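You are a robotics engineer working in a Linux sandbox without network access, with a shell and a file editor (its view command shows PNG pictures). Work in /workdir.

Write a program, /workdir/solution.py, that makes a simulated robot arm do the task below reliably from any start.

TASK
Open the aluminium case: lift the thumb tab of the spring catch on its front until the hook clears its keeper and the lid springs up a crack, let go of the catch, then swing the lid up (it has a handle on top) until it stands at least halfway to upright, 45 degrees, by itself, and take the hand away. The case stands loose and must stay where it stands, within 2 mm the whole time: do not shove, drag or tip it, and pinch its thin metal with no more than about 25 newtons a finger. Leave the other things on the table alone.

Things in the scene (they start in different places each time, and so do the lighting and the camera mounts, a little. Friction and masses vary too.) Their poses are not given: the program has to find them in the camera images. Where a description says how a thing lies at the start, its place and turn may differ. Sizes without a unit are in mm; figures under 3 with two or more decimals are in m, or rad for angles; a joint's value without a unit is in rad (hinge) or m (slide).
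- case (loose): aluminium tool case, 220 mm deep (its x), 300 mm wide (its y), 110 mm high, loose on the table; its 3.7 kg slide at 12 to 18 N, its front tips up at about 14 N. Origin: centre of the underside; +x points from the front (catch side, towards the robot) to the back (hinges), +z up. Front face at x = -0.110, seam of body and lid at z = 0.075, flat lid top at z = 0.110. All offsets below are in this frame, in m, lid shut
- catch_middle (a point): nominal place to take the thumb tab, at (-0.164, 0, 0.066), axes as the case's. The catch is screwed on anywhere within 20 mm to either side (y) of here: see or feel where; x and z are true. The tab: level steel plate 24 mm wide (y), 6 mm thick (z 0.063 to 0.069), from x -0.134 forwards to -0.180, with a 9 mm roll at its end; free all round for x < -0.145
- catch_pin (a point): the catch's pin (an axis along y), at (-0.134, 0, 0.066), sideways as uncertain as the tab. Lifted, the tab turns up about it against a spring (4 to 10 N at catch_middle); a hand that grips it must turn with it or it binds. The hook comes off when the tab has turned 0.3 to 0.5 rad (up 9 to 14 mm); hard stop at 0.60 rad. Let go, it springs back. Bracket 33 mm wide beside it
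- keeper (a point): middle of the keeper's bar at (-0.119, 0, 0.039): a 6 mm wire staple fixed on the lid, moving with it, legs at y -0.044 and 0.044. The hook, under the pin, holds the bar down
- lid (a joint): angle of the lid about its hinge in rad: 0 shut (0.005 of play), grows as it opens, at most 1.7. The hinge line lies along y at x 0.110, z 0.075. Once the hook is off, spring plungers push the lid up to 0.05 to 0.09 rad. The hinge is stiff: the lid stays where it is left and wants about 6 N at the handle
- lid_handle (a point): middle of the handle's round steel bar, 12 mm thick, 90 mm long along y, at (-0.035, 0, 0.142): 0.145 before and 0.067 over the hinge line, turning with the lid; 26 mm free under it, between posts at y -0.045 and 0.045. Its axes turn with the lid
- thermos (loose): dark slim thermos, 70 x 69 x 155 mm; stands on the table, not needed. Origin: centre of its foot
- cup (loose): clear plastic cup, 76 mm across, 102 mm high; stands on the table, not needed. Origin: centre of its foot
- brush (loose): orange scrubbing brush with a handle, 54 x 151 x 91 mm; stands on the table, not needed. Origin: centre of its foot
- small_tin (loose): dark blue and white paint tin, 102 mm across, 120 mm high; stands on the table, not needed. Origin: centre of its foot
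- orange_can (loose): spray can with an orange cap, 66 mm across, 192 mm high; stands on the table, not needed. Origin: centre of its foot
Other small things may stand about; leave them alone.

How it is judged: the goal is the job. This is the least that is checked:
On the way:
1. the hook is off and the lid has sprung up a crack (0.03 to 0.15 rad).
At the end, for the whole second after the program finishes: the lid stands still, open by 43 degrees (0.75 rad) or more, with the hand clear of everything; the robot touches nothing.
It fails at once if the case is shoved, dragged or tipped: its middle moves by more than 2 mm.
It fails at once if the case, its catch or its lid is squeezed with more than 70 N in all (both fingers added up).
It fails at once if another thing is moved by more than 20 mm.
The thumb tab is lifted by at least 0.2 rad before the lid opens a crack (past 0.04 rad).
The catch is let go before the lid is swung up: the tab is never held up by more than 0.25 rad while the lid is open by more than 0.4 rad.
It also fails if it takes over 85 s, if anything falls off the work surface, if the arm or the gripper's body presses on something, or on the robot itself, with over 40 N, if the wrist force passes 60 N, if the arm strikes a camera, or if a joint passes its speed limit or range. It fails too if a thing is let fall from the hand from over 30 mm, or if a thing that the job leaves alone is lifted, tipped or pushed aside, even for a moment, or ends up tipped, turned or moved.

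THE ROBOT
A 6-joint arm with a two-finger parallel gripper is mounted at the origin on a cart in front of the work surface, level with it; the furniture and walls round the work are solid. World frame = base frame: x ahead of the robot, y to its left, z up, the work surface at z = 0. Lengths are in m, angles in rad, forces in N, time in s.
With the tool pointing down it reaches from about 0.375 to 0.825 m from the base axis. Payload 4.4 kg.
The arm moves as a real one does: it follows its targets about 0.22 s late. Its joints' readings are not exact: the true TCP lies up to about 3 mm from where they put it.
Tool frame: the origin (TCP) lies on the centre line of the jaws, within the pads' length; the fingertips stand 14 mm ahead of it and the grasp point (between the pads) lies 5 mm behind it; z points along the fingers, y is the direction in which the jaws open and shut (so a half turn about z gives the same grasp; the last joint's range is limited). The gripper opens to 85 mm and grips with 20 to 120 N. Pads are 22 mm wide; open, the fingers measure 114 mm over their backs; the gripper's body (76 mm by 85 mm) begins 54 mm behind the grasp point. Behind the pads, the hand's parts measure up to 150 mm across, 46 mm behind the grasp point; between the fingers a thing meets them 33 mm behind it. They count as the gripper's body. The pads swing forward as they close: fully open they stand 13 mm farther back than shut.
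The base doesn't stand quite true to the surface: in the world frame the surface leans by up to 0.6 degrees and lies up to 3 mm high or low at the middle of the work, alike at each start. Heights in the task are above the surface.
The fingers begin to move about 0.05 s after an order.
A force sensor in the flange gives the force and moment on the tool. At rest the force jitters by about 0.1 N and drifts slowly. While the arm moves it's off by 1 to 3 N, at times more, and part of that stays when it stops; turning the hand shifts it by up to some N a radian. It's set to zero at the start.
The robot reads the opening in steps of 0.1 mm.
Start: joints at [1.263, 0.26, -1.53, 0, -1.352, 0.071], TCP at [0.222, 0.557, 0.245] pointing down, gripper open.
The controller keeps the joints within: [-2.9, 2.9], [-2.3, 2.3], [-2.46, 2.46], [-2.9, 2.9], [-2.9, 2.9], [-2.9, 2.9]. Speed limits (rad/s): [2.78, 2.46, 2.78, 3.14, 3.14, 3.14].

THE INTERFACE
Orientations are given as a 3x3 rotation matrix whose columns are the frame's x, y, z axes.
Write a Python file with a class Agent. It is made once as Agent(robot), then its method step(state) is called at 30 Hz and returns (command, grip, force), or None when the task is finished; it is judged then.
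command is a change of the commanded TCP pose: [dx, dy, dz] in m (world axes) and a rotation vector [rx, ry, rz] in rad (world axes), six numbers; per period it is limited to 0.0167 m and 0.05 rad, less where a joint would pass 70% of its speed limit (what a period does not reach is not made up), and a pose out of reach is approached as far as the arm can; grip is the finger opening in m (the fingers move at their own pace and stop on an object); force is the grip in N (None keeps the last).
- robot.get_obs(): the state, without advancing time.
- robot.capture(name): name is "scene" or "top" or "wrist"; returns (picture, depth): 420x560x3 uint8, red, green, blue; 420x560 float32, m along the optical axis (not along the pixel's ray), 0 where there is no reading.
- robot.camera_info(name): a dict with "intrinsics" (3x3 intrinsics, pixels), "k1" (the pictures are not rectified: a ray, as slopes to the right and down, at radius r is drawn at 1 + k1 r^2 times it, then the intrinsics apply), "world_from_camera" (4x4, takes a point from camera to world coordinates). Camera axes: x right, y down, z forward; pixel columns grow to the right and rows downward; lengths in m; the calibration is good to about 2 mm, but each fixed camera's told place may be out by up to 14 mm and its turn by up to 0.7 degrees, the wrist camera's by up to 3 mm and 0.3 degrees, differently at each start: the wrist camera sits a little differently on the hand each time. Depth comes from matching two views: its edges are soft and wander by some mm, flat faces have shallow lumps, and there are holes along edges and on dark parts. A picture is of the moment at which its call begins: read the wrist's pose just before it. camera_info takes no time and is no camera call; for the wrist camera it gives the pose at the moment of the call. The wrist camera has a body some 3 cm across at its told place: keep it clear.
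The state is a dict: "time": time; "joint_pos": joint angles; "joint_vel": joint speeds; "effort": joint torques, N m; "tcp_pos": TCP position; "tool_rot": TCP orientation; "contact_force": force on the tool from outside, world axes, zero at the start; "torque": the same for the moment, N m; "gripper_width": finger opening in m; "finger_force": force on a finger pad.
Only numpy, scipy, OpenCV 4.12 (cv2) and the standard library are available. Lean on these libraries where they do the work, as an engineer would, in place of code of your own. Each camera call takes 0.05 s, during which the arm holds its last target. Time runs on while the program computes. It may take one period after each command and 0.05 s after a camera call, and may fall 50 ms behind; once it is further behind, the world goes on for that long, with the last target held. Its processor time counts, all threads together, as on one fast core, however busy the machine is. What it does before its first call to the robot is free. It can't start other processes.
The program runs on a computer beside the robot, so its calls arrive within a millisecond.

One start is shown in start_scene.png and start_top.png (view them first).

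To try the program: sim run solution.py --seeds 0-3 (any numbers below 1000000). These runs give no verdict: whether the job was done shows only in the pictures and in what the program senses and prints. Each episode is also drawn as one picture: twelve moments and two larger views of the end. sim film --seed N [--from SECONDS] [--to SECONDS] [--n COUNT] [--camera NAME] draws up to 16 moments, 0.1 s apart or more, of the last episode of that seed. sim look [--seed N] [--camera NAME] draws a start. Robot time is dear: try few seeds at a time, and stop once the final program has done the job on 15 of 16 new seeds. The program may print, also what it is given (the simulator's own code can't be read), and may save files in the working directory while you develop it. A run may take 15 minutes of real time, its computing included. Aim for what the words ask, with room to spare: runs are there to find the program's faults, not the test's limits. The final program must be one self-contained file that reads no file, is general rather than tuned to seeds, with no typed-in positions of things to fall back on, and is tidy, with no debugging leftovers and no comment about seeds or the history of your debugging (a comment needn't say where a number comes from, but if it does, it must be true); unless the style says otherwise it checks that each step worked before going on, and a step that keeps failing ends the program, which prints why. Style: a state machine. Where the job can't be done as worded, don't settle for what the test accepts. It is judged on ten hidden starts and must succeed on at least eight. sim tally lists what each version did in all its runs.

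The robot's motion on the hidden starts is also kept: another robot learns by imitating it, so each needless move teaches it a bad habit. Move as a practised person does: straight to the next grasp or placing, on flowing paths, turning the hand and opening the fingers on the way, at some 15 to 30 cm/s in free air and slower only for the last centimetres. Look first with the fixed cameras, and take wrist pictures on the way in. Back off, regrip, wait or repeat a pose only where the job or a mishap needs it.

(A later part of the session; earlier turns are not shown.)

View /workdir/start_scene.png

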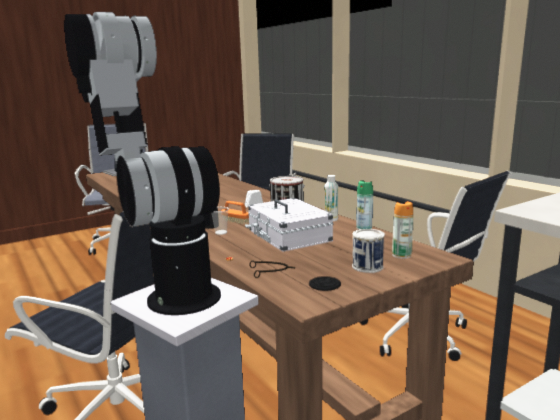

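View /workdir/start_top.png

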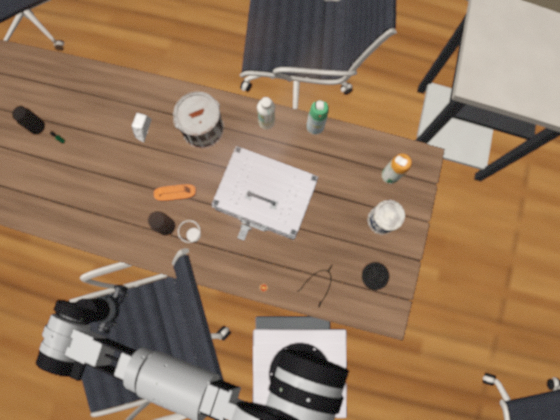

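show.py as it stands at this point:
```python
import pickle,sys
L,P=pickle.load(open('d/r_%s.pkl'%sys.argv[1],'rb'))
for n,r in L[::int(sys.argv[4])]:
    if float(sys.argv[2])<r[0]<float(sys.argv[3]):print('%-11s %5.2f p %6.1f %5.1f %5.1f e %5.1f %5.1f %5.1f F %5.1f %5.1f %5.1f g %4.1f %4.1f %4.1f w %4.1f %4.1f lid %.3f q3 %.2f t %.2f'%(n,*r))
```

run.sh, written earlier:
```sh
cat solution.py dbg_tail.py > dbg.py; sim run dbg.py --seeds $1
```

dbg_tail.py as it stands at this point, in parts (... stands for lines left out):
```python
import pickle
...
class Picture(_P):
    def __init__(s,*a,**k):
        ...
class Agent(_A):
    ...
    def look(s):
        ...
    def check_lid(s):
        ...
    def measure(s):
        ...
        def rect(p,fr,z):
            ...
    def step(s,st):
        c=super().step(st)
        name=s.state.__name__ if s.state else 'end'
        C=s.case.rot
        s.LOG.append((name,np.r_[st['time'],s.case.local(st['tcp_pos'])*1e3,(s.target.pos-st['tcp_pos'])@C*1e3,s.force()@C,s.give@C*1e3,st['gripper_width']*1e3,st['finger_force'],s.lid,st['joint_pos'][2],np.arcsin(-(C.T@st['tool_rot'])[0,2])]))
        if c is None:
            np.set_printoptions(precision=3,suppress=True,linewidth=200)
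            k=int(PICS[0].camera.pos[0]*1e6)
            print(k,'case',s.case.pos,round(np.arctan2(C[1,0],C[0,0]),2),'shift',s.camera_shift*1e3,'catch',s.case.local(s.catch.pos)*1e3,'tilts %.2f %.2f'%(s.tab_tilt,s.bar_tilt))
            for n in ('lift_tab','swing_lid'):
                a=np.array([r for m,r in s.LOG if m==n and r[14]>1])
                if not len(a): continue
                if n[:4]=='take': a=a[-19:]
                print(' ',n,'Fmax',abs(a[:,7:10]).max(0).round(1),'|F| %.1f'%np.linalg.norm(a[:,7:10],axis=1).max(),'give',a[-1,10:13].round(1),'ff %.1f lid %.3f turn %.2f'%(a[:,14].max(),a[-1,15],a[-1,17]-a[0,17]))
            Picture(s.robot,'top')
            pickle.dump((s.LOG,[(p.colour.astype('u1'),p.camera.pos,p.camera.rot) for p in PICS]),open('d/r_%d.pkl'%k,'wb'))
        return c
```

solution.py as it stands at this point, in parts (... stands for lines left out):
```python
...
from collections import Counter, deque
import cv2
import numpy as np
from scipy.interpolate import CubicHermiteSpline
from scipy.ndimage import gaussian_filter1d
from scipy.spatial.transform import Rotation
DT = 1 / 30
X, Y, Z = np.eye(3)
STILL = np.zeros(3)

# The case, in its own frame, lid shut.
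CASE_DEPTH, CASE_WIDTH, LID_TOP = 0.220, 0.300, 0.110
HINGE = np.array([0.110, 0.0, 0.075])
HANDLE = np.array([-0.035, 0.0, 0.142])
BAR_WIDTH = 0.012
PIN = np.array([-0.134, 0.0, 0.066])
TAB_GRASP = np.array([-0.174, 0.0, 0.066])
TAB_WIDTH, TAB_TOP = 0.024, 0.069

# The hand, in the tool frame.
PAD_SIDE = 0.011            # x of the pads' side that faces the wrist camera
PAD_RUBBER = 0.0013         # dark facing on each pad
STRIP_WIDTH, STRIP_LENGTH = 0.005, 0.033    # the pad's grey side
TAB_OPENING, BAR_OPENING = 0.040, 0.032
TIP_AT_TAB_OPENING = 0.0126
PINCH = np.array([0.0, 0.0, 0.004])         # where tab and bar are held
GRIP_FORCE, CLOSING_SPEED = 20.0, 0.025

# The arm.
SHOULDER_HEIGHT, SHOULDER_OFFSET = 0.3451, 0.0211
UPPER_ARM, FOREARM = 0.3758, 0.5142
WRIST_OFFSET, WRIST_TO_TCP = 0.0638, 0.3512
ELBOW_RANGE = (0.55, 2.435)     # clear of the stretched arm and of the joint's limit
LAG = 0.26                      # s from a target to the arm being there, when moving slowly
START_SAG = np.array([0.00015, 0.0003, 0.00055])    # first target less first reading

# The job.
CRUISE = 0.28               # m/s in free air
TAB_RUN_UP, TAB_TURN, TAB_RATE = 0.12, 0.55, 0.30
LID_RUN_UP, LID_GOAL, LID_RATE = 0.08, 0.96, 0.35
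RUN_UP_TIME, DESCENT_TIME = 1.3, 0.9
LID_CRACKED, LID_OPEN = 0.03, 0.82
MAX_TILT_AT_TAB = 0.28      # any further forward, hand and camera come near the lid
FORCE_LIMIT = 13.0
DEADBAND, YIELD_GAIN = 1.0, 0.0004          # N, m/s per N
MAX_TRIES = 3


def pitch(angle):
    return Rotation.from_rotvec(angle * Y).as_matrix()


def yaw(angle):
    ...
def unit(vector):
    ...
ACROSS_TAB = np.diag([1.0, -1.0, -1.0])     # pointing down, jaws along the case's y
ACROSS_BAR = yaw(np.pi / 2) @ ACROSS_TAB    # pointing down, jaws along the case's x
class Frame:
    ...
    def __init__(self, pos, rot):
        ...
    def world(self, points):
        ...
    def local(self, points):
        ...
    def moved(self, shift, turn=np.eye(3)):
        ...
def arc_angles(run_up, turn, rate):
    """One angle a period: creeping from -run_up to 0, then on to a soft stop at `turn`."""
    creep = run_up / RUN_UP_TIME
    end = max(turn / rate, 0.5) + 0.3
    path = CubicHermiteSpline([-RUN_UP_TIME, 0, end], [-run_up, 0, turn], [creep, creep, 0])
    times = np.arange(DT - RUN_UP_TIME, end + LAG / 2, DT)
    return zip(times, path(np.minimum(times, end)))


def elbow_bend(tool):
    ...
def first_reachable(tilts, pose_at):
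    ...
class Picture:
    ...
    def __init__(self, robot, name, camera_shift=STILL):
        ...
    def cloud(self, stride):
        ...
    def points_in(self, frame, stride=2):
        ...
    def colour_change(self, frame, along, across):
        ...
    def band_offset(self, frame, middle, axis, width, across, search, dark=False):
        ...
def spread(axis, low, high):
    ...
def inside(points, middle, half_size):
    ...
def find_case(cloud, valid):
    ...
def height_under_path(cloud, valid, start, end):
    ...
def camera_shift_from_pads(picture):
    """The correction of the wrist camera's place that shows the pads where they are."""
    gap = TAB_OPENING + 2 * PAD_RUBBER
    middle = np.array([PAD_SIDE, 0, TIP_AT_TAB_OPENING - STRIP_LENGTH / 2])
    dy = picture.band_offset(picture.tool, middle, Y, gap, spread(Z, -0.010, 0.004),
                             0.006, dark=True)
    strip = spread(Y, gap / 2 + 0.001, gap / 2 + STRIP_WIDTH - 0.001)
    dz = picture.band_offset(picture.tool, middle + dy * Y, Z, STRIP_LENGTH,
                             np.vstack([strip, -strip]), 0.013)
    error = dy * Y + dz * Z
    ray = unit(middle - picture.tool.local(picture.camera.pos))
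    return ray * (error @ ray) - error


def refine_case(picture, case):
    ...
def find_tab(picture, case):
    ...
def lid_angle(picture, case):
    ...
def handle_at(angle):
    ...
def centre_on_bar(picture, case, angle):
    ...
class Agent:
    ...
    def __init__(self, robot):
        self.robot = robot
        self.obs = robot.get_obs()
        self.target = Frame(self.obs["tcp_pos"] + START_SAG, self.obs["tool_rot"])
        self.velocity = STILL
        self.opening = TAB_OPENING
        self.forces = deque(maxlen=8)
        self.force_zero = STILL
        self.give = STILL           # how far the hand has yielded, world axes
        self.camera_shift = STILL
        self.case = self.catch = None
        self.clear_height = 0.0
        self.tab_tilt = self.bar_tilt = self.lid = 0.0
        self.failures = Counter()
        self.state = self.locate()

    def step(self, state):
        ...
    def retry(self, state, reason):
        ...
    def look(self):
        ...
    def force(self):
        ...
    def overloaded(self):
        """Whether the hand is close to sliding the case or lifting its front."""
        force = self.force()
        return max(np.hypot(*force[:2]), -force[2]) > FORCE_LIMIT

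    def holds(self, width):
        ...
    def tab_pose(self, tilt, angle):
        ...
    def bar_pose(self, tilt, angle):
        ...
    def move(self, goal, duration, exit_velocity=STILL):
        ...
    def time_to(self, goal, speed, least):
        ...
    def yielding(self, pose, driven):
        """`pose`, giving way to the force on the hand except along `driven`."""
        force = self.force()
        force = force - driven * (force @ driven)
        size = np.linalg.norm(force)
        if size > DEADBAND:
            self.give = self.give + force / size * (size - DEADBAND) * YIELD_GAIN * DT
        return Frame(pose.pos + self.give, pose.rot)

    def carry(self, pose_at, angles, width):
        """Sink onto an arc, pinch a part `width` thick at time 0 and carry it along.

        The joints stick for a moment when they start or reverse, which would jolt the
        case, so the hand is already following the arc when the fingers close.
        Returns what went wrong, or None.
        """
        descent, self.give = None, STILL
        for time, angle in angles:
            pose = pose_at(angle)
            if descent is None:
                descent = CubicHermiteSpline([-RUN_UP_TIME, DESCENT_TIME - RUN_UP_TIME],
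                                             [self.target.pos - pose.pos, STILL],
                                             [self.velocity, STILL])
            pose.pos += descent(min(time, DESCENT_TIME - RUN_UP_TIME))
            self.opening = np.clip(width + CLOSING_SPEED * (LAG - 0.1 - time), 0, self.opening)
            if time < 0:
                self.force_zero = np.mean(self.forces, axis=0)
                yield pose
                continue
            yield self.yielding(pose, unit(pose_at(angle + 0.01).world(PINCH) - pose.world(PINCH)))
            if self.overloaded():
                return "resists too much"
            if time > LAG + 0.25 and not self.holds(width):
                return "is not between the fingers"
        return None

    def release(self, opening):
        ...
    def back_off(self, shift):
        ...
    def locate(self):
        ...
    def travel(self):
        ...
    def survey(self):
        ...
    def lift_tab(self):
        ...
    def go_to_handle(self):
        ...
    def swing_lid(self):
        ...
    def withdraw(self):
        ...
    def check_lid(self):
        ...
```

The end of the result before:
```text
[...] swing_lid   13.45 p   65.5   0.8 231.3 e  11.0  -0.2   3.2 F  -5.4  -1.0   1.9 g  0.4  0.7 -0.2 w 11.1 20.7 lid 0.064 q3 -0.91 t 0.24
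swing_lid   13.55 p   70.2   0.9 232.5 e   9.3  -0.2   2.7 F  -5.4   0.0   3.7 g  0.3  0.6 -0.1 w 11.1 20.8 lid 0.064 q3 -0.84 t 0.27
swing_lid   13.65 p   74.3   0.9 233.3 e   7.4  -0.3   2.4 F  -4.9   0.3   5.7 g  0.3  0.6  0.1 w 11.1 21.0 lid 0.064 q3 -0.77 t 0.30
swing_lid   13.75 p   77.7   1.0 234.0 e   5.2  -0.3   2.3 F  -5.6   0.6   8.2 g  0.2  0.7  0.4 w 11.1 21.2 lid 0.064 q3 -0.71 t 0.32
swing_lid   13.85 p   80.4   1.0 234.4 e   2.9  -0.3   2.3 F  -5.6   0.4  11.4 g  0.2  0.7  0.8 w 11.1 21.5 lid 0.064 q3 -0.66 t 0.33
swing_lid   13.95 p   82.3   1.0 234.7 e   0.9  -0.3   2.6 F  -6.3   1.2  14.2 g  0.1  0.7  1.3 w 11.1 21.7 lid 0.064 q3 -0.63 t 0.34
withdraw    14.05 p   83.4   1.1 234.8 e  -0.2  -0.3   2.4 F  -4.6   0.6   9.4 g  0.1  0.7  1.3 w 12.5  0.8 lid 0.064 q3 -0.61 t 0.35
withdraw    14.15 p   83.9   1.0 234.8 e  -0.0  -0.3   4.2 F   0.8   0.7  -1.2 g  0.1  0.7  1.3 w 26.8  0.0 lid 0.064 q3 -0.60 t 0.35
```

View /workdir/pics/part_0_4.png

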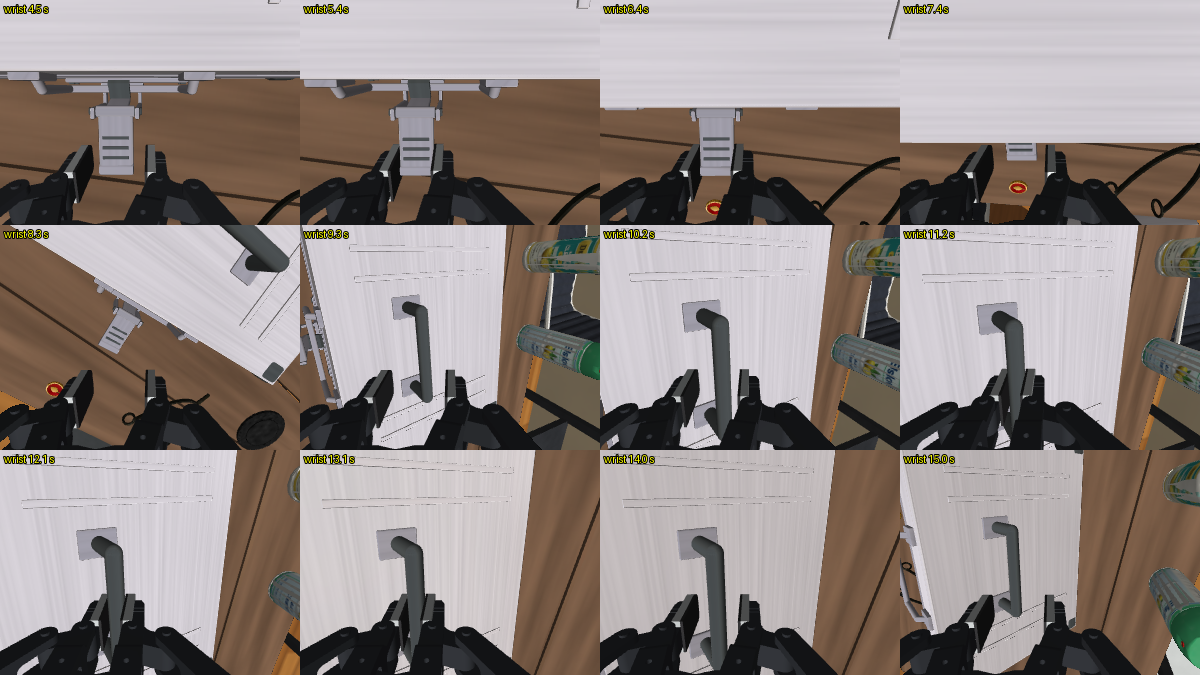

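```bash
cd /workdir; python3 - <<'E'
s=open('solution.py').read()
def rep(a,b):
    global s
    assert a in s,a
    s=s.replace(a,b)
rep('TIP_AT_TAB_OPENING = 0.0126\n','')
rep("PAD_SIDE = 0.011            # x of the pads' side that faces the wrist camera\n",'')
rep("# the pad's grey side\n","# a pad's grey side, facing the wrist camera\nSTRIPS_MIDDLE = np.array([0.011, 0.0, -0.009])  # between the two strips, at TAB_OPENING\n")
rep('''    gap = TAB_OPENING + 2 * PAD_RUBBER
    middle = np.array([PAD_SIDE, 0, TIP_AT_TAB_OPENING - STRIP_LENGTH / 2])
''','''    gap, middle = TAB_OPENING + 2 * PAD_RUBBER, STRIPS_MIDDLE
''')
rep('[-0.174, 0.0, 0.066])','[-0.180, 0.0, 0.066])  # the pads cover only the roll, so they can swivel on it')
rep('[0.0, 0.0, 0.004]','[0.0, 0.0, 0.003]')
rep('0.12, 0.55, 0.30','0.10, 0.55, 0.25');rep('0.08, 0.96, 0.35','0.08, 0.96, 0.26');rep('TAB = 0.28','TAB = 0.31')
rep('[creep, creep, 0])','[creep] * 3)');rep("then on to a soft stop at `turn`","faster between, creeping to `turn`")
rep('end + LAG / 2','end + LAG / 3')
rep('''DEADBAND, YIELD_GAIN = 1.0, 0.0004          # N, m/s per N
''','''DEADBAND, YIELD_GAIN = 1.0, 0.0005          # N, m/s per N
STIFFNESS = 10000.0         # N/m, of the arm holding the case
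''')
rep('''        self.give = STILL           # how far the hand has yielded, world axes''','''        self.given = deque([STILL], maxlen=round(LAG / DT))     # yield over the last LAG''')
rep('''        force = self.force()
        force = force - driven''','''        give = self.given[-1]
        force = self.force() - STIFFNESS * (give - self.given[0])   # less the relief under way
        force = force - driven''')
rep('''            self.give = self.give + force''','''            give = give + force''')
rep('''        return Frame(pose.pos + self.give,''','''        self.given.append(give)
        return Frame(pose.pos + give,''')
rep('''        descent, self.give = None, STILL
''','''        descent = None
        self.given.extend([STILL] * self.given.maxlen)
''')
open('solution.py','w').write(s)
E
sed -i 's/s.give@C/s.given[-1]@C/' dbg_tail.py; sh run.sh 0-2;  python3 show.py 298060 5.2 8.3 3;python3 show.py 281195 11.3 15.5 4
```

```text
seed 0: ran (21.57 s, 0.07 s of it while the program computed)
  peaks (forces smoothed over 0.04 s; joint_speed as a share of its limit): {'wrist_N': 11.71, 'joint_speed': 0.49}
  printed:
    The lid stands open by 55 degrees.
      MOVED at tab: x 0.0 y 0.0 mm (1.00)
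    298060 case [ 0.597  0.012 -0.   ] 0.01 shift [ 2.428 -0.734  1.325] catch [ 1.502 11.312 -0.912] tilts -0.16 -0.53
      lift_tab Fmax [ 6.6  2.8 12.7] |F| 13.5 give [ 1.3 -0.1 -0.2] ff 21.0 lid 0.000 turn 0.46
      swing_lid Fmax [6.5 2.8 6.6] |F| 8.7 give [0.1 1.  0.4] ff 20.9 lid 0.063 turn 0.88
seed 1: ran (21.62 s, 0.12 s of it while the program computed)
  peaks (forces smoothed over 0.04 s; joint_speed as a share of its limit): {'wrist_N': 13.71, 'joint_speed': 0.51}
  printed:
    The lid stands open by 55 degrees.
      MOVED at tab: x 0.0 y -0.2 mm (0.98)
    287955 case [ 0.626  0.034 -0.002] 0.21 shift [1.73  2.046 1.433] catch [ 1.008 -8.212 -0.109] tilts -0.28 -0.61
      lift_tab Fmax [6.2 2.  7.2] |F| 7.6 give [ 0.4 -0.3  0.1] ff 21.1 lid 0.000 turn 0.54
      swing_lid Fmax [6.5 3.2 6.3] |F| 7.0 give [-0.   0.4  0.3] ff 21.0 lid 0.069 turn 0.88
seed 2: ran (21.52 s, 0.12 s of it while the program computed)
  peaks (forces smoothed over 0.04 s; joint_speed as a share of its limit): {'wrist_N': 10.68, 'joint_speed': 0.58}
  printed:
    The lid stands open by 55 degrees.
      MOVED at tab: x 0.0 y 0.0 mm (1.00)
    281195 case [ 0.62   0.015 -0.001] -0.26 shift [ 2.167 -0.516  1.209] catch [ 1.514  3.808 -1.   ] tilts -0.24 -0.59
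      lift_tab Fmax [5.9 4.8 8.2] |F| 8.3 give [ 0.5 -0.3  0. ] ff 21.0 lid 0.000 turn 0.54
      swing_lid Fmax [5.5 5.1 6.4] |F| 7.9 give [ 0.3  1.  -0.1] ff 20.5 lid 0.064 turn 0.88
seed 0 drawn, picture: /workdir/pics/film_18_0.png
seed 1 drawn, picture: /workdir/pics/film_18_1.png
seed 2 drawn, picture: /workdir/pics/film_18_2.png
3 run
lift_tab     5.25 p -179.5  11.5  67.1 e  -1.0  -0.2   0.4 F  -0.1  -0.6   0.5 g  0.0  0.0  0.0 w 29.1  0.0 lid 0.000 q3 -2.36 t -0.18
lift_tab     5.35 p -179.7  11.5  67.5 e  -0.8  -0.1   0.5 F   0.5   0.2  -0.0 g  0.0  0.0  0.0 w 26.6  0.0 lid 0.000 q3 -2.36 t -0.17
lift_tab     5.45 p -180.0  11.4  67.7 e  -0.4  -0.1   0.9 F   0.6  -0.7   0.1 g  0.0  0.0  0.0 w 24.2  1.5 lid 0.000 q3 -2.35 t -0.16
lift_tab     5.55 p -180.1  11.2  68.1 e  -0.2  -0.0   1.2 F   3.5  -2.5  -2.4 g  0.1 -0.1 -0.0 w 23.2 20.8 lid 0.000 q3 -2.34 t -0.15
lift_tab     5.65 p -180.0  11.2  68.7 e   0.0  -0.1   1.5 F   5.3  -2.3  -5.1 g  0.2 -0.1 -0.0 w 23.2 20.7 lid 0.000 q3 -2.33 t -0.14
lift_tab     5.75 p -180.0  11.2  69.3 e   0.2  -0.1   1.8 F   5.9  -2.3  -5.7 g  0.4 -0.2 -0.0 w 23.2 20.7 lid 0.000 q3 -2.32 t -0.13
lift_tab     5.85 p -179.9  11.2  70.1 e   0.4  -0.1   2.2 F   5.4  -1.2  -6.2 g  0.5 -0.2 -0.0 w 23.2 20.7 lid 0.000 q3 -2.30 t -0.12
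lift_tab     5.95 p -179.7  11.2  70.9 e   0.6  -0.1   2.4 F   5.9  -1.4  -6.5 g  0.6 -0.2 -0.1 w 23.2 20.7 lid 0.000 q3 -2.28 t -0.10
lift_tab     6.05 p -179.6  11.1  71.9 e   0.8  -0.0   2.7 F   5.0  -0.1  -6.9 g  0.7 -0.2 -0.1 w 23.2 20.7 lid 0.000 q3 -2.26 t -0.08
lift_tab     6.15 p -179.4  11.1  72.8 e   1.0  -0.0   2.9 F   4.8   0.4  -8.0 g  0.8 -0.2 -0.1 w 23.2 20.6 lid 0.000 q3 -2.24 t -0.06
lift_tab     6.25 p -179.1  11.1  73.9 e   1.2   0.0   3.1 F   4.1  -0.2  -7.9 g  0.9 -0.2 -0.1 w 23.2 20.6 lid 0.000 q3 -2.22 t -0.04
lift_tab     6.35 p -178.9  11.1  75.0 e   1.4   0.0   3.3 F   3.1   0.6  -8.2 g  1.0 -0.2 -0.1 w 23.2 20.6 lid 0.000 q3 -2.20 t -0.01
lift_tab     6.45 p -178.5  11.1  76.1 e   1.5   0.0   3.4 F   2.2   0.6  -9.0 g  1.1 -0.2 -0.2 w 23.2 20.6 lid 0.000 q3 -2.17 t 0.01
lift_tab     6.55 p -178.2  11.1  77.4 e   1.6   0.1   3.4 F   1.0   0.3  -9.9 g  1.1 -0.2 -0.2 w 23.2 20.5 lid 0.000 q3 -2.15 t 0.04
lift_tab     6.65 p -177.8  11.1  78.6 e   1.8   0.1   3.4 F   0.4   0.9 -11.0 g  1.2 -0.2 -0.2 w 23.2 20.4 lid 0.000 q3 -2.12 t 0.06
lift_tab     6.75 p -177.3  11.1  79.9 e   1.9   0.1   3.3 F  -0.4   0.7 -12.0 g  1.3 -0.1 -0.2 w 23.2 20.4 lid 0.000 q3 -2.10 t 0.08
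lift_tab     6.85 p -176.8  11.1  81.1 e   2.0   0.1   3.3 F  -2.0   0.4 -12.7 g  1.3 -0.1 -0.2 w 23.2 20.4 lid 0.000 q3 -2.07 t 0.11
lift_tab     6.95 p -176.3  11.1  82.3 e   2.0   0.1   3.2 F  -3.7   0.5 -12.3 g  1.3 -0.1 -0.2 w 23.2 20.3 lid 0.000 q3 -2.05 t 0.13
lift_tab     7.05 p -175.7  11.1  83.5 e   1.9   0.1   3.0 F  -4.8  -0.2 -12.5 g  1.3 -0.1 -0.2 w 23.2 20.5 lid 0.000 q3 -2.02 t 0.16
lift_tab     7.15 p -175.0  11.1  84.8 e   1.8   0.1   2.7 F  -5.2   0.3  -9.7 g  1.3 -0.1 -0.2 w 23.2 20.7 lid 0.000 q3 -2.00 t 0.18
lift_tab     7.25 p -174.3  11.1  86.0 e   1.6   0.1   2.4 F  -5.8   0.3  -8.6 g  1.3 -0.1 -0.2 w 23.2 20.8 lid 0.000 q3 -1.97 t 0.20
lift_tab     7.35 p -173.6  11.1  87.0 e   1.3   0.1   2.1 F  -5.3  -0.3  -7.8 g  1.3 -0.1 -0.2 w 23.2 20.8 lid 0.000 q3 -1.95 t 0.22
lift_tab     7.45 p -173.0  11.1  87.9 e   1.2   0.1   1.9 F  -5.8  -0.6  -8.6 g  1.3 -0.1 -0.2 w 23.2 20.8 lid 0.000 q3 -1.93 t 0.24
lift_tab     7.55 p -172.6  11.1  88.6 e   1.1   0.1   1.8 F  -5.4   0.2  -8.7 g  1.3 -0.1 -0.2 w 23.2 20.8 lid 0.000 q3 -1.91 t 0.26
lift_tab     7.65 p -172.1  11.1  89.3 e   0.9   0.1   1.5 F  -5.6   0.1  -8.7 g  1.3 -0.1 -0.2 w 23.2 20.8 lid 0.000 q3 -1.90 t 0.28
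lift_tab     7.75 p -171.6  11.1  89.9 e   0.7   0.1   1.2 F  -6.2   0.2  -8.7 g  1.3 -0.1 -0.2 w 23.2 20.8 lid 0.000 q3 -1.88 t 0.29
lift_tab     7.85 p -171.3  11.1  90.3 e   0.3   0.1   0.7 F  -6.6   0.2  -8.6 g  1.3 -0.1 -0.2 w 23.2 20.8 lid 0.000 q3 -1.87 t 0.30
go_to_handle  8.00 p -169.6  11.1  90.8 e  -1.5   0.0   1.1 F  -0.1   0.4  -2.7 g  1.3 -0.1 -0.2 w 39.6  0.0 lid 0.059 q3 -1.86 t 0.31
go_to_handle  8.10 p -170.0  11.1  91.0 e  -1.6  -0.4   5.0 F   0.1   0.4  -2.5 g  1.3 -0.1 -0.2 w 39.9  0.0 lid 0.059 q3 -1.86 t 0.31
go_to_handle  8.20 p -169.9  11.1  91.3 e  -2.2  -1.0  11.8 F   0.0   0.3  -2.9 g  1.3 -0.1 -0.2 w 39.9  0.0 lid 0.059 q3 -1.86 t 0.31
swing_lid   11.32 p  -32.2   1.1 153.0 e   0.3  -1.1   0.7 F  -0.4  -0.2   0.3 g  0.0  0.0  0.0 w 18.0  0.0 lid 0.064 q3 -2.23 t -0.54
swing_lid   11.45 p  -31.8   0.7 154.0 e   0.7  -0.7   1.2 F   0.1  -0.7  -0.3 g  0.0  0.0  0.0 w 14.6  0.0 lid 0.064 q3 -2.22 t -0.54
swing_lid   11.58 p  -31.9   0.2 154.2 e   2.1  -0.2   3.2 F  -3.8   2.6  -2.1 g -0.0  0.0  0.0 w 11.5 10.4 lid 0.064 q3 -2.21 t -0.52
swing_lid   11.72 p  -31.5   0.2 155.1 e   3.3  -0.0   5.1 F  -1.7   4.1  -5.2 g -0.0  0.2  0.0 w 11.1 19.7 lid 0.064 q3 -2.19 t -0.51
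swing_lid   11.85 p  -30.1   0.2 157.5 e   4.1   0.1   5.9 F   0.9   4.8  -5.9 g  0.1  0.3 -0.1 w 11.1 19.6 lid 0.064 q3 -2.17 t -0.50
swing_lid   11.98 p  -28.2   0.2 160.6 e   4.6   0.2   6.4 F  -1.5   4.9  -4.7 g  0.1  0.4 -0.1 w 11.1 19.8 lid 0.064 q3 -2.14 t -0.48
swing_lid   12.12 p  -26.1   0.2 163.8 e   5.4   0.3   7.3 F  -4.2   4.8  -4.4 g  0.1  0.5 -0.1 w 11.1 20.1 lid 0.064 q3 -2.11 t -0.45
swing_lid   12.25 p  -23.6   0.2 167.4 e   6.2   0.4   8.0 F  -3.5   4.3  -3.6 g  0.1  0.7 -0.0 w 11.1 20.0 lid 0.064 q3 -2.07 t -0.42
swing_lid   12.38 p  -20.7   0.2 171.5 e   7.0   0.5   8.4 F  -2.5   2.9  -4.6 g  0.1  0.7 -0.1 w 11.1 19.8 lid 0.064 q3 -2.02 t -0.39
swing_lid   12.52 p  -17.4   0.2 175.9 e   7.8   0.5   8.7 F  -1.0   2.0  -6.0 g  0.1  0.7 -0.1 w 11.1 19.7 lid 0.064 q3 -1.97 t -0.36
swing_lid   12.65 p  -13.6   0.2 180.3 e   8.6   0.5   8.8 F  -1.3   1.2  -5.7 g  0.2  0.8 -0.2 w 11.1 19.7 lid 0.064 q3 -1.92 t -0.32
swing_lid   12.78 p   -9.5   0.3 184.9 e   9.4   0.5   8.9 F  -1.5   1.8  -5.3 g  0.2  0.8 -0.2 w 11.1 19.8 lid 0.064 q3 -1.87 t -0.28
swing_lid   12.92 p   -5.0   0.3 189.5 e  10.1   0.5   8.8 F  -2.7   1.1  -4.4 g  0.2  0.8 -0.2 w 11.1 19.8 lid 0.064 q3 -1.81 t -0.24
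swing_lid   13.05 p   -0.2   0.3 194.2 e  10.7   0.5   8.6 F  -2.3   0.3  -4.8 g  0.3  0.8 -0.2 w 11.1 19.8 lid 0.064 q3 -1.74 t -0.20
swing_lid   13.18 p    5.0   0.3 198.7 e  11.2   0.5   8.3 F  -2.5  -0.2  -4.7 g  0.3  0.8 -0.3 w 11.1 19.8 lid 0.064 q3 -1.68 t -0.16
swing_lid   13.32 p   10.5   0.4 203.1 e  11.6   0.4   7.8 F  -2.7   0.6  -3.9 g  0.3  0.8 -0.3 w 11.1 19.9 lid 0.064 q3 -1.61 t -0.12
swing_lid   13.45 p   16.2   0.4 207.3 e  11.9   0.4   7.3 F  -3.4  -1.0  -4.1 g  0.3  0.8 -0.3 w 11.1 19.9 lid 0.064 q3 -1.54 t -0.07
swing_lid   13.58 p   22.1   0.5 211.2 e  12.0   0.3   6.7 F  -3.3  -0.7  -3.9 g  0.3  0.8 -0.3 w 11.1 19.9 lid 0.064 q3 -1.46 t -0.03
swing_lid   13.72 p   28.2   0.5 214.9 e  12.0   0.3   6.1 F  -2.9  -0.4  -3.5 g  0.4  0.8 -0.4 w 11.1 19.9 lid 0.064 q3 -1.39 t 0.01
swing_lid   13.85 p   34.2   0.6 218.2 e  11.9   0.2   5.4 F  -2.9  -0.7  -3.1 g  0.4  0.8 -0.4 w 11.1 19.9 lid 0.064 q3 -1.31 t 0.06
swing_lid   13.98 p   40.3   0.7 221.2 e  11.6   0.1   4.8 F  -3.3   0.4  -2.9 g  0.4  0.8 -0.4 w 11.1 19.9 lid 0.064 q3 -1.23 t 0.10
swing_lid   14.12 p   46.2   0.7 223.8 e  11.2   0.1   4.2 F  -3.1   0.6  -2.5 g  0.4  0.8 -0.4 w 11.1 20.0 lid 0.064 q3 -1.16 t 0.14
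swing_lid   14.25 p   52.0   0.8 226.1 e  10.6   0.0   3.6 F  -3.4   0.4  -2.3 g  0.4  0.8 -0.4 w 11.1 20.0 lid 0.064 q3 -1.08 t 0.18
swing_lid   14.38 p   57.5   0.8 228.1 e   9.9  -0.0   3.0 F  -3.5   0.9  -1.5 g  0.4  0.8 -0.4 w 11.1 20.0 lid 0.064 q3 -1.00 t 0.21
swing_lid   14.52 p   62.7   0.9 229.7 e   9.0  -0.1   2.5 F  -3.7   0.8  -1.0 g  0.4  0.8 -0.4 w 11.1 20.1 lid 0.064 q3 -0.92 t 0.24
swing_lid   14.65 p   67.5   0.9 231.1 e   8.0  -0.1   2.0 F  -3.9   1.7   0.1 g  0.4  0.8 -0.4 w 11.1 20.1 lid 0.064 q3 -0.85 t 0.27
swing_lid   14.78 p   71.9   1.0 232.2 e   6.9  -0.1   1.6 F  -3.9   1.6   0.7 g  0.4  0.8 -0.4 w 11.1 20.2 lid 0.064 q3 -0.78 t 0.30
swing_lid   14.92 p   75.7   1.0 233.0 e   5.6  -0.2   1.4 F  -4.4   1.6   2.2 g  0.4  0.9 -0.3 w 11.1 20.3 lid 0.064 q3 -0.71 t 0.33
swing_lid   15.05 p   78.8   1.1 233.6 e   4.2  -0.2   1.2 F  -5.0   1.8   4.4 g  0.3  0.9 -0.2 w 11.1 20.5 lid 0.064 q3 -0.65 t 0.34
withdraw    15.18 p   81.3   1.1 234.0 e   1.8  -0.2   0.9 F  -5.5   1.7   6.8 g  0.3  1.0 -0.1 w 11.1 20.7 lid 0.064 q3 -0.61 t 0.36
withdraw    15.32 p   83.8   1.0 232.9 e   0.0  -0.0   3.8 F   0.9   0.2  -1.4 g  0.3  1.0 -0.1 w 26.8  0.0 lid 0.064 q3 -0.58 t 0.37
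withdraw    15.45 p   83.2   0.7 232.6 e   5.3   0.3  16.1 F   1.3   0.2  -1.0 g  0.3  1.0 -0.1 w 32.0  0.0 lid 0.064 q3 -0.57 t 0.37
```

```bash
cd /workdir; python3 - <<'E'
s=open('solution.py').read()
def rep(a,b):
    global s
    assert a in s,a
    s=s.replace(a,b)
rep('FORCE_LIMIT = 13.0','SLIDE_LIMIT, LIFT_LIMIT = 13.0, 15.5        # N as read: turning the hand adds up to 3')
rep('max(np.hypot(*force[:2]), -force[2]) > FORCE_LIMIT','np.hypot(*force[:2]) > SLIDE_LIMIT or -force[2] > LIFT_LIMIT')
rep('0.10, 0.55, 0.25','0.10, 0.56, 0.25')
open('solution.py','w').write(s)
s=open('dbg_tail.py').read()
rep("            Picture(s.robot,'top')","""            a=np.array([r for m,r in s.LOG if m!='measure']);from scipy.ndimage import median_filter,maximum_filter1d
            free=maximum_filter1d(a[:,14],7)<.3;f=a[free,7:10]
            raw=np.array(s.RAW)[:len(a)][free];j=np.linalg.norm(raw-median_filter(raw,(15,1)),axis=1)
            print('  free-air jump %.1f at %.1f; q3 %.3f..%.2f; T %.1f'%(j.max(),a[free,0][j.argmax()],a[:,16].min(),a[:,16].max(),a[-2,0]))""")
rep("        c=super().step(st)","        c=super().step(st);s.RAW.append(st['contact_force'])");rep("LOG=[]","LOG=[];RAW=[]")
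open('dbg_tail.py','w').write(s)
E
sh run.sh 5-14 | grep -v -e drawn -e printed
```

```text
seed 5: ran (21.35 s, 0.13 s of it while the program computed)
  peaks (forces smoothed over 0.04 s; joint_speed as a share of its limit): {'wrist_N': 10.93, 'joint_speed': 0.51}
    The lid stands open by 55 degrees.
      MOVED at tab: x 0.0 y 0.0 mm (1.00)
    267349 case [ 0.582  0.075 -0.001] 0.06 shift [-1.578 -0.698 -1.085] catch [  1.492 -17.699  -0.312] tilts -0.12 -0.49
      lift_tab Fmax [ 6.4  2.  10.4] |F| 10.9 give [ 1.3 -0.  -0.2] ff 21.0 lid 0.000 turn 0.42
      swing_lid Fmax [6.1 2.8 6.4] |F| 7.0 give [0.1 1.  0.2] ff 20.9 lid 0.066 turn 0.88
      free-air jump 2.4 at 1.6; q3 -2.395..-0.59; T 16.1
seed 6: ran (21.74 s, 0.12 s of it while the program computed)
  peaks (forces smoothed over 0.04 s; joint_speed as a share of its limit): {'wrist_N': 10.39, 'joint_speed': 0.57}
    The lid stands open by 55 degrees.
      MOVED at tab: x 0.0 y 0.0 mm (1.00)
    271698 case [ 0.624  0.045 -0.001] 0.31 shift [ 1.443 -0.594  0.758] catch [ 1.826 18.436  0.312] tilts -0.28 -0.61
      lift_tab Fmax [5.9 2.4 8.7] |F| 8.8 give [ 1.5 -0.1 -0.3] ff 21.1 lid 0.000 turn 0.55
      swing_lid Fmax [6.1 3.8 6.2] |F| 8.7 give [-0.   0.4  0.4] ff 20.7 lid 0.066 turn 0.88
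      free-air jump 2.1 at 0.8; q3 -2.409..-0.59; T 16.5
seed 7: ran (21.09 s, 0.07 s of it while the program computed)
  peaks (forces smoothed over 0.04 s; joint_speed as a share of its limit): {'wrist_N': 11.24, 'joint_speed': 0.64}
    The lid stands open by 55 degrees.
      MOVED at tab: x 0.0 y 0.0 mm (1.00)
    286669 case [ 0.644  0.124 -0.   ] -0.38 shift [0.826 0.961 0.681] catch [ 1.307 -7.999 -0.426] tilts -0.30 -0.65
      lift_tab Fmax [5.8 3.4 7.9] |F| 8.1 give [ 0.6 -0.1 -0. ] ff 20.9 lid 0.000 turn 0.55
      swing_lid Fmax [5.5 5.3 6.2] |F| 7.9 give [-0.   0.8  0.4] ff 20.5 lid 0.066 turn 0.88
      free-air jump 2.6 at 1.9; q3 -2.250..-0.56; T 15.9
seed 8: ran (21.43 s, 0.08 s of it while the program computed)
  peaks (forces smoothed over 0.04 s; joint_speed as a share of its limit): {'wrist_N': 10.3, 'joint_speed': 0.56}
    The lid stands open by 55 degrees.
      MOVED at tab: x 0.0 y 0.0 mm (1.00)
    267418 case [ 0.613  0.05  -0.002] -0.17 shift [1.494 1.172 1.124] catch [ 1.314 15.863 -0.31 ] tilts -0.22 -0.57
      lift_tab Fmax [5.9 3.7 7.8] |F| 8.0 give [0.5 0.1 0. ] ff 20.9 lid 0.000 turn 0.52
      swing_lid Fmax [5.6 4.6 7.1] |F| 8.0 give [-0.   0.7  0.4] ff 20.5 lid 0.068 turn 0.88
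      free-air jump 2.4 at 0.5; q3 -2.394..-0.56; T 16.2
seed 9: ran (21.8 s, 0.08 s of it while the program computed)
  peaks (forces smoothed over 0.04 s; joint_speed as a share of its limit): {'wrist_N': 11.58, 'joint_speed': 0.62}
    The lid stands open by 55 degrees.
      MOVED at tab: x 0.0 y 0.0 mm (1.00)
    269238 case [ 0.658  0.012 -0.   ] 0.16 shift [ 0.9   -0.966  0.359] catch [2.113 8.553 0.074] tilts -0.30 -0.73
      lift_tab Fmax [6.1 2.1 9.8] |F| 10.0 give [ 1.7  0.  -0.4] ff 21.0 lid 0.000 turn 0.55
      swing_lid Fmax [5.1 3.6 7.2] |F| 7.2 give [ 0.6  0.6 -0.8] ff 20.5 lid 0.061 turn 0.89
      free-air jump 2.3 at 2.4; q3 -2.367..-0.60; T 16.6
seed 10: ran (21.35 s, 0.07 s of it while the program computed)
  peaks (forces smoothed over 0.04 s; joint_speed as a share of its limit): {'wrist_N': 9.12, 'joint_speed': 0.54}
    The lid stands open by 54 degrees.
      MOVED at tab: x 0.0 y -0.2 mm (0.99)
    281898 case [ 0.631  0.084 -0.002] -0.05 shift [1.396 1.541 1.136] catch [  0.523 -10.188  -0.947] tilts -0.24 -0.65
      lift_tab Fmax [8.2 4.7 7.1] |F| 8.9 give [ 0.  -0.3  0.3] ff 21.0 lid 0.000 turn 0.54
      swing_lid Fmax [6.1 5.7 5.7] |F| 8.2 give [0.  0.2 0.5] ff 20.7 lid 0.066 turn 0.88
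      free-air jump 2.4 at 1.2; q3 -2.403..-0.58; T 16.1
seed 11: ran (21.17 s, 0.09 s of it while the program computed)
  peaks (forces smoothed over 0.04 s; joint_speed as a share of its limit): {'wrist_N': 13.23, 'joint_speed': 0.69}
    The lid stands open by 55 degrees.
      MOVED at tab: x -0.2 y 0.2 mm (1.00)
    265272 case [ 0.565  0.002 -0.002] -0.69 shift [ 2.182 -0.961  1.133] catch [ -0.047 -12.405  -0.581] tilts -0.30 -0.45
      lift_tab Fmax [ 7.7 11.8  8.1] |F| 14.3 give [-1.5 -1.3  0.7] ff 20.3 lid 0.000 turn 0.55
      swing_lid Fmax [6.9 6.2 5.7] |F| 8.9 give [ 0.1  1.  -0.1] ff 20.3 lid 0.068 turn 0.88
      free-air jump 2.1 at 3.5; q3 -2.394..-0.87; T 15.9
seed 12: ran (20.73 s, 0.12 s of it while the program computed)
  peaks (forces smoothed over 0.04 s; joint_speed as a share of its limit): {'wrist_N': 11.77, 'joint_speed': 0.68}
    The lid stands open by 55 degrees.
      MOVED at tab: x 0.0 y 0.0 mm (0.99)
    269606 case [0.573 0.18  0.002] -0.44 shift [0.398 0.526 0.34 ] catch [ 1.939 -6.928 -0.428] tilts -0.30 -0.45
      lift_tab Fmax [ 5.  11.   8.1] |F| 12.3 give [ 1.2 -0.6 -0.5] ff 20.7 lid 0.000 turn 0.56
      swing_lid Fmax [4.6 6.6 7.2] |F| 9.7 give [ 0.9  1.8 -0.6] ff 20.6 lid 0.061 turn 0.88
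      free-air jump 2.2 at 1.5; q3 -2.251..-0.70; T 15.5
seed 13: ran (21.67 s, 0.15 s of it while the program computed)
  peaks (forces smoothed over 0.04 s; joint_speed as a share of its limit): {'wrist_N': 10.75, 'joint_speed': 0.48}
    The lid stands open by 55 degrees.
      MOVED at tab: x 0.0 y 0.0 mm (0.99)
    293319 case [ 0.613  0.024 -0.001] 0.06 shift [ 0.967 -1.245  0.347] catch [  2.615 -17.301   0.191] tilts -0.20 -0.59
      lift_tab Fmax [ 6.1  1.7 10.8] |F| 10.9 give [ 1.5  0.1 -0.3] ff 20.9 lid 0.000 turn 0.50
      swing_lid Fmax [7.1 2.9 6.3] |F| 7.5 give [0.1 0.6 0.2] ff 20.7 lid 0.065 turn 0.88
      free-air jump 2.4 at 9.5; q3 -2.398..-0.59; T 16.4
seed 14: ran (21.41 s, 0.09 s of it while the program computed)
  peaks (forces smoothed over 0.04 s; joint_speed as a share of its limit): {'wrist_N': 11.43, 'joint_speed': 0.51}
    The lid stands open by 55 degrees.
      MOVED at tab: x 0.0 y 0.0 mm (1.00)
    267288 case [ 0.574  0.11  -0.003] 0.48 shift [ 1.611 -0.742  0.83 ] catch [2.023 4.823 0.235] tilts -0.20 -0.45
      lift_tab Fmax [7.3 3.8 9.9] |F| 11.6 give [ 0.4 -0.6  0.1] ff 20.9 lid 0.000 turn 0.50
      swing_lid Fmax [7.8 3.8 7.3] |F| 9.8 give [-0.5  0.4  1.5] ff 21.2 lid 0.069 turn 0.88
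      free-air jump 2.3 at 2.4; q3 -2.407..-0.57; T 16.2
10 run
```

```bash
cd /workdir; python3 show.py 265272 4.6 8 4; echo; python3 show.py 269606 4.2 7.5 4; sim film --seed 12 --from 1.5 --to 10 --n 6 --camera top
```

View /workdir/pics/film_28_12.png

```text
lift_tab     4.68 p -181.6 -15.1  65.7 e   0.7   2.7   1.8 F   0.0  -0.3  -0.2 g  0.0  0.0  0.0 w 34.9  0.0 lid 0.000 q3 -2.38 t -0.33
lift_tab     4.82 p -180.9 -12.2  67.5 e   0.0  -0.2   0.6 F  -0.2   0.4  -0.1 g  0.0  0.0  0.0 w 31.6  0.0 lid 0.000 q3 -2.38 t -0.33
lift_tab     4.95 p -180.9 -11.1  68.1 e  -0.0  -1.3   0.5 F  -0.0  -0.2  -0.0 g  0.0  0.0  0.0 w 28.4  0.0 lid 0.000 q3 -2.37 t -0.32
lift_tab     5.08 p -181.0 -11.6  68.0 e   0.1  -1.1   1.3 F  -2.1 -10.6   5.0 g -0.1 -0.3  0.0 w 25.1  5.0 lid 0.000 q3 -2.36 t -0.30
lift_tab     5.22 p -181.1 -12.3  68.2 e   0.2  -0.8   2.1 F  -1.3 -10.8   7.2 g -0.1 -0.7  0.0 w 23.3 19.8 lid 0.000 q3 -2.36 t -0.29
lift_tab     5.35 p -181.1 -12.4  68.8 e   0.5  -0.8   2.7 F   3.2  -7.3  -3.0 g -0.0 -0.8 -0.0 w 23.2 19.8 lid 0.000 q3 -2.35 t -0.27
lift_tab     5.48 p -181.0 -12.5  69.9 e   0.7  -0.8   3.0 F   2.6  -4.8  -3.7 g  0.1 -0.9 -0.0 w 23.2 19.9 lid 0.000 q3 -2.33 t -0.25
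lift_tab     5.62 p -180.8 -12.6  71.2 e   0.7  -0.8   3.2 F  -0.8  -3.7  -3.7 g  0.1 -1.0 -0.0 w 23.2 19.9 lid 0.000 q3 -2.32 t -0.23
lift_tab     5.75 p -180.6 -12.7  72.5 e   0.8  -0.8   3.5 F  -2.9  -2.9  -4.1 g  0.0 -1.1 -0.0 w 23.2 20.0 lid 0.000 q3 -2.30 t -0.20
lift_tab     5.88 p -180.3 -12.7  74.0 e   0.9  -0.8   3.7 F  -4.2  -2.3  -3.8 g -0.1 -1.1  0.0 w 23.2 20.0 lid 0.000 q3 -2.28 t -0.17
lift_tab     6.02 p -180.0 -12.8  75.6 e   1.0  -0.8   3.8 F  -6.2  -1.0  -3.6 g -0.2 -1.1  0.0 w 23.2 20.1 lid 0.000 q3 -2.25 t -0.13
lift_tab     6.15 p -179.7 -12.8  77.4 e   1.0  -0.8   3.8 F  -7.6  -0.7  -3.1 g -0.4 -1.2  0.1 w 23.2 20.0 lid 0.000 q3 -2.23 t -0.09
lift_tab     6.28 p -179.2 -12.8  79.1 e   1.1  -0.7   3.9 F  -7.1  -0.3  -3.8 g -0.5 -1.2  0.1 w 23.2 20.0 lid 0.000 q3 -2.20 t -0.06
lift_tab     6.42 p -178.7 -12.9  80.8 e   1.2  -0.7   3.8 F  -6.6   0.1  -4.9 g -0.6 -1.2  0.2 w 23.2 19.9 lid 0.000 q3 -2.17 t -0.02
lift_tab     6.55 p -178.2 -12.9  82.5 e   1.2  -0.7   3.8 F  -7.4   0.5  -4.8 g -0.7 -1.1  0.2 w 23.2 19.9 lid 0.000 q3 -2.14 t 0.02
lift_tab     6.68 p -177.6 -12.9  84.1 e   1.3  -0.6   3.7 F  -7.6   0.7  -4.7 g -0.8 -1.1  0.3 w 23.2 19.9 lid 0.000 q3 -2.12 t 0.06
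lift_tab     6.82 p -176.9 -12.9  85.7 e   1.2  -0.6   3.5 F  -7.7   0.2  -2.8 g -0.9 -1.1  0.3 w 23.2 20.1 lid 0.000 q3 -2.09 t 0.09
lift_tab     6.95 p -176.2 -12.9  87.2 e   1.1  -0.7   3.2 F  -6.9  -0.7   0.3 g -1.1 -1.2  0.4 w 23.2 20.3 lid 0.000 q3 -2.06 t 0.13
lift_tab     7.08 p -175.4 -12.9  88.6 e   0.8  -0.7   3.0 F  -7.1  -1.8   0.0 g -1.2 -1.2  0.5 w 23.2 20.1 lid 0.000 q3 -2.04 t 0.16
lift_tab     7.22 p -174.9 -12.9  89.7 e   0.7  -0.8   2.8 F  -6.7  -1.8  -0.6 g -1.3 -1.2  0.5 w 23.2 20.1 lid 0.000 q3 -2.02 t 0.19
lift_tab     7.35 p -174.3 -12.9  90.7 e   0.5  -0.8   2.4 F  -5.9  -1.5  -0.7 g -1.4 -1.3  0.6 w 23.2 20.1 lid 0.000 q3 -2.00 t 0.21
lift_tab     7.48 p -173.8 -12.9  91.5 e   0.0  -0.8   1.9 F  -5.8  -2.0  -0.6 g -1.5 -1.3  0.7 w 23.2 20.1 lid 0.000 q3 -1.98 t 0.23
go_to_handle  7.62 p -172.7 -12.6  92.0 e  -1.1  -1.1   1.7 F  -0.7  -1.3   0.2 g -1.5 -1.3  0.7 w 29.1  0.0 lid 0.067 q3 -1.97 t 0.25
go_to_handle  7.80 p -172.9 -13.1  93.0 e  -1.2   0.0   5.5 F   2.2  -0.4   0.9 g -1.5 -1.3  0.7 w 39.9  0.0 lid 0.067 q3 -1.96 t 0.26
go_to_handle  7.93 p -174.3 -14.1  93.5 e   0.2   2.2  15.4 F   1.8  -0.4   0.6 g -1.5 -1.3  0.7 w 39.9  0.0 lid 0.067 q3 -1.96 t 0.26

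lift_tab     4.28 p -181.6  -8.0  65.9 e   0.7   1.1   1.5 F   0.1   0.3  -0.2 g  0.0  0.0  0.0 w 32.5  0.0 lid 0.000 q3 -2.24 t -0.33
lift_tab     4.42 p -181.2  -5.6  67.4 e   0.3  -1.3   0.5 F   0.3   0.1   0.1 g  0.0  0.0  0.0 w 29.1  0.0 lid 0.000 q3 -2.23 t -0.32
lift_tab     4.55 p -181.3  -5.7  67.6 e   0.4  -1.4   1.0 F  -1.9  -7.7   2.7 g -0.1 -0.2  0.0 w 25.8  4.2 lid 0.000 q3 -2.23 t -0.31
lift_tab     4.68 p -181.3  -6.6  67.8 e   0.5  -0.9   1.7 F  -1.2 -10.6   5.1 g -0.1 -0.6  0.0 w 23.2 20.7 lid 0.000 q3 -2.22 t -0.30
lift_tab     4.82 p -181.3  -6.7  68.3 e   0.7  -0.9   2.4 F   4.4  -6.8  -2.5 g  0.0 -0.7 -0.0 w 23.2 20.0 lid 0.000 q3 -2.21 t -0.28
lift_tab     4.95 p -181.1  -6.9  69.1 e   0.9  -0.9   2.9 F   4.2  -4.6  -3.2 g  0.2 -0.8 -0.0 w 23.2 20.0 lid 0.000 q3 -2.20 t -0.26
lift_tab     5.08 p -180.9  -6.9  70.3 e   0.9  -0.9   3.1 F   2.7  -3.7  -3.8 g  0.2 -0.9 -0.0 w 23.2 20.0 lid 0.000 q3 -2.19 t -0.23
lift_tab     5.22 p -180.6  -7.0  71.7 e   1.0  -0.9   3.3 F   0.3  -2.6  -4.0 g  0.3 -1.0 -0.0 w 23.2 20.0 lid 0.000 q3 -2.17 t -0.21
lift_tab     5.35 p -180.2  -7.0  73.2 e   1.0  -0.9   3.5 F  -0.4  -2.0  -4.5 g  0.3 -1.0 -0.0 w 23.2 20.1 lid 0.000 q3 -2.15 t -0.17
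lift_tab     5.48 p -179.8  -7.0  74.8 e   1.1  -0.9   3.6 F  -1.2  -1.6  -4.6 g  0.3 -1.0 -0.0 w 23.2 20.0 lid 0.000 q3 -2.12 t -0.14
lift_tab     5.62 p -179.3  -7.1  76.5 e   1.1  -0.9   3.6 F  -1.2  -1.3  -5.2 g  0.3 -1.0 -0.0 w 23.2 20.0 lid 0.000 q3 -2.10 t -0.10
lift_tab     5.75 p -178.7  -7.1  78.2 e   1.2  -0.9   3.7 F  -1.3  -0.8  -6.3 g  0.3 -1.0 -0.0 w 23.2 20.0 lid 0.000 q3 -2.07 t -0.07
lift_tab     5.88 p -178.1  -7.1  79.8 e   1.2  -0.8   3.7 F  -0.9  -0.9  -6.5 g  0.3 -1.0 -0.0 w 23.2 20.0 lid 0.000 q3 -2.05 t -0.03
lift_tab     6.02 p -177.3  -7.1  81.4 e   1.3  -0.8   3.6 F  -1.1   0.3  -7.1 g  0.3 -1.0 -0.0 w 23.2 20.0 lid 0.000 q3 -2.02 t 0.01
lift_tab     6.15 p -176.6  -7.2  83.0 e   1.3  -0.8   3.6 F  -1.2  -0.6  -6.9 g  0.3 -1.0 -0.1 w 23.2 20.1 lid 0.000 q3 -1.99 t 0.05
lift_tab     6.28 p -175.8  -7.2  84.6 e   1.2  -0.8   3.4 F  -1.7  -0.3  -6.5 g  0.3 -1.0 -0.1 w 23.2 20.2 lid 0.000 q3 -1.96 t 0.08
lift_tab     6.42 p -174.8  -7.2  86.5 e   1.1  -0.7   2.6 F   2.2   1.4  -6.0 g  0.5 -1.0 -0.1 w 23.2 20.2 lid 0.000 q3 -1.94 t 0.12
lift_tab     6.55 p -173.9  -7.2  88.0 e   1.0  -0.6   2.1 F   3.1   1.3  -7.6 g  0.6 -0.9 -0.2 w 23.2 20.1 lid 0.000 q3 -1.91 t 0.15
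lift_tab     6.68 p -173.2  -7.3  88.9 e   1.1  -0.5   1.9 F   4.3   3.2  -7.7 g  0.8 -0.9 -0.3 w 23.2 20.1 lid 0.000 q3 -1.89 t 0.18
lift_tab     6.82 p -172.5  -7.3  89.8 e   1.0  -0.4   1.6 F   3.7   3.3  -7.0 g  1.0 -0.8 -0.4 w 23.2 20.1 lid 0.000 q3 -1.87 t 0.21
lift_tab     6.95 p -171.9  -7.3  90.6 e   0.9  -0.3   1.1 F   3.5   4.0  -7.8 g  1.1 -0.7 -0.5 w 23.2 20.1 lid 0.000 q3 -1.85 t 0.23
lift_tab     7.08 p -171.5  -7.4  91.2 e   0.5  -0.2   0.5 F   2.3   3.0  -4.9 g  1.2 -0.6 -0.5 w 24.6  0.0 lid 0.000 q3 -1.84 t 0.25
go_to_handle  7.27 p -171.5  -7.5  91.5 e   0.0   0.2   3.6 F  -0.3  -0.3   0.6 g  1.2 -0.6 -0.5 w 39.9  0.0 lid 0.061 q3 -1.83 t 0.26
go_to_handle  7.40 p -172.0  -8.1  91.9 e  -0.0   1.3  12.5 F  -0.2  -0.6   0.9 g  1.2 -0.6 -0.5 w 39.9  0.0 lid 0.061 q3 -1.83 t 0.26
picture: /workdir/pics/part_1_12.png
```

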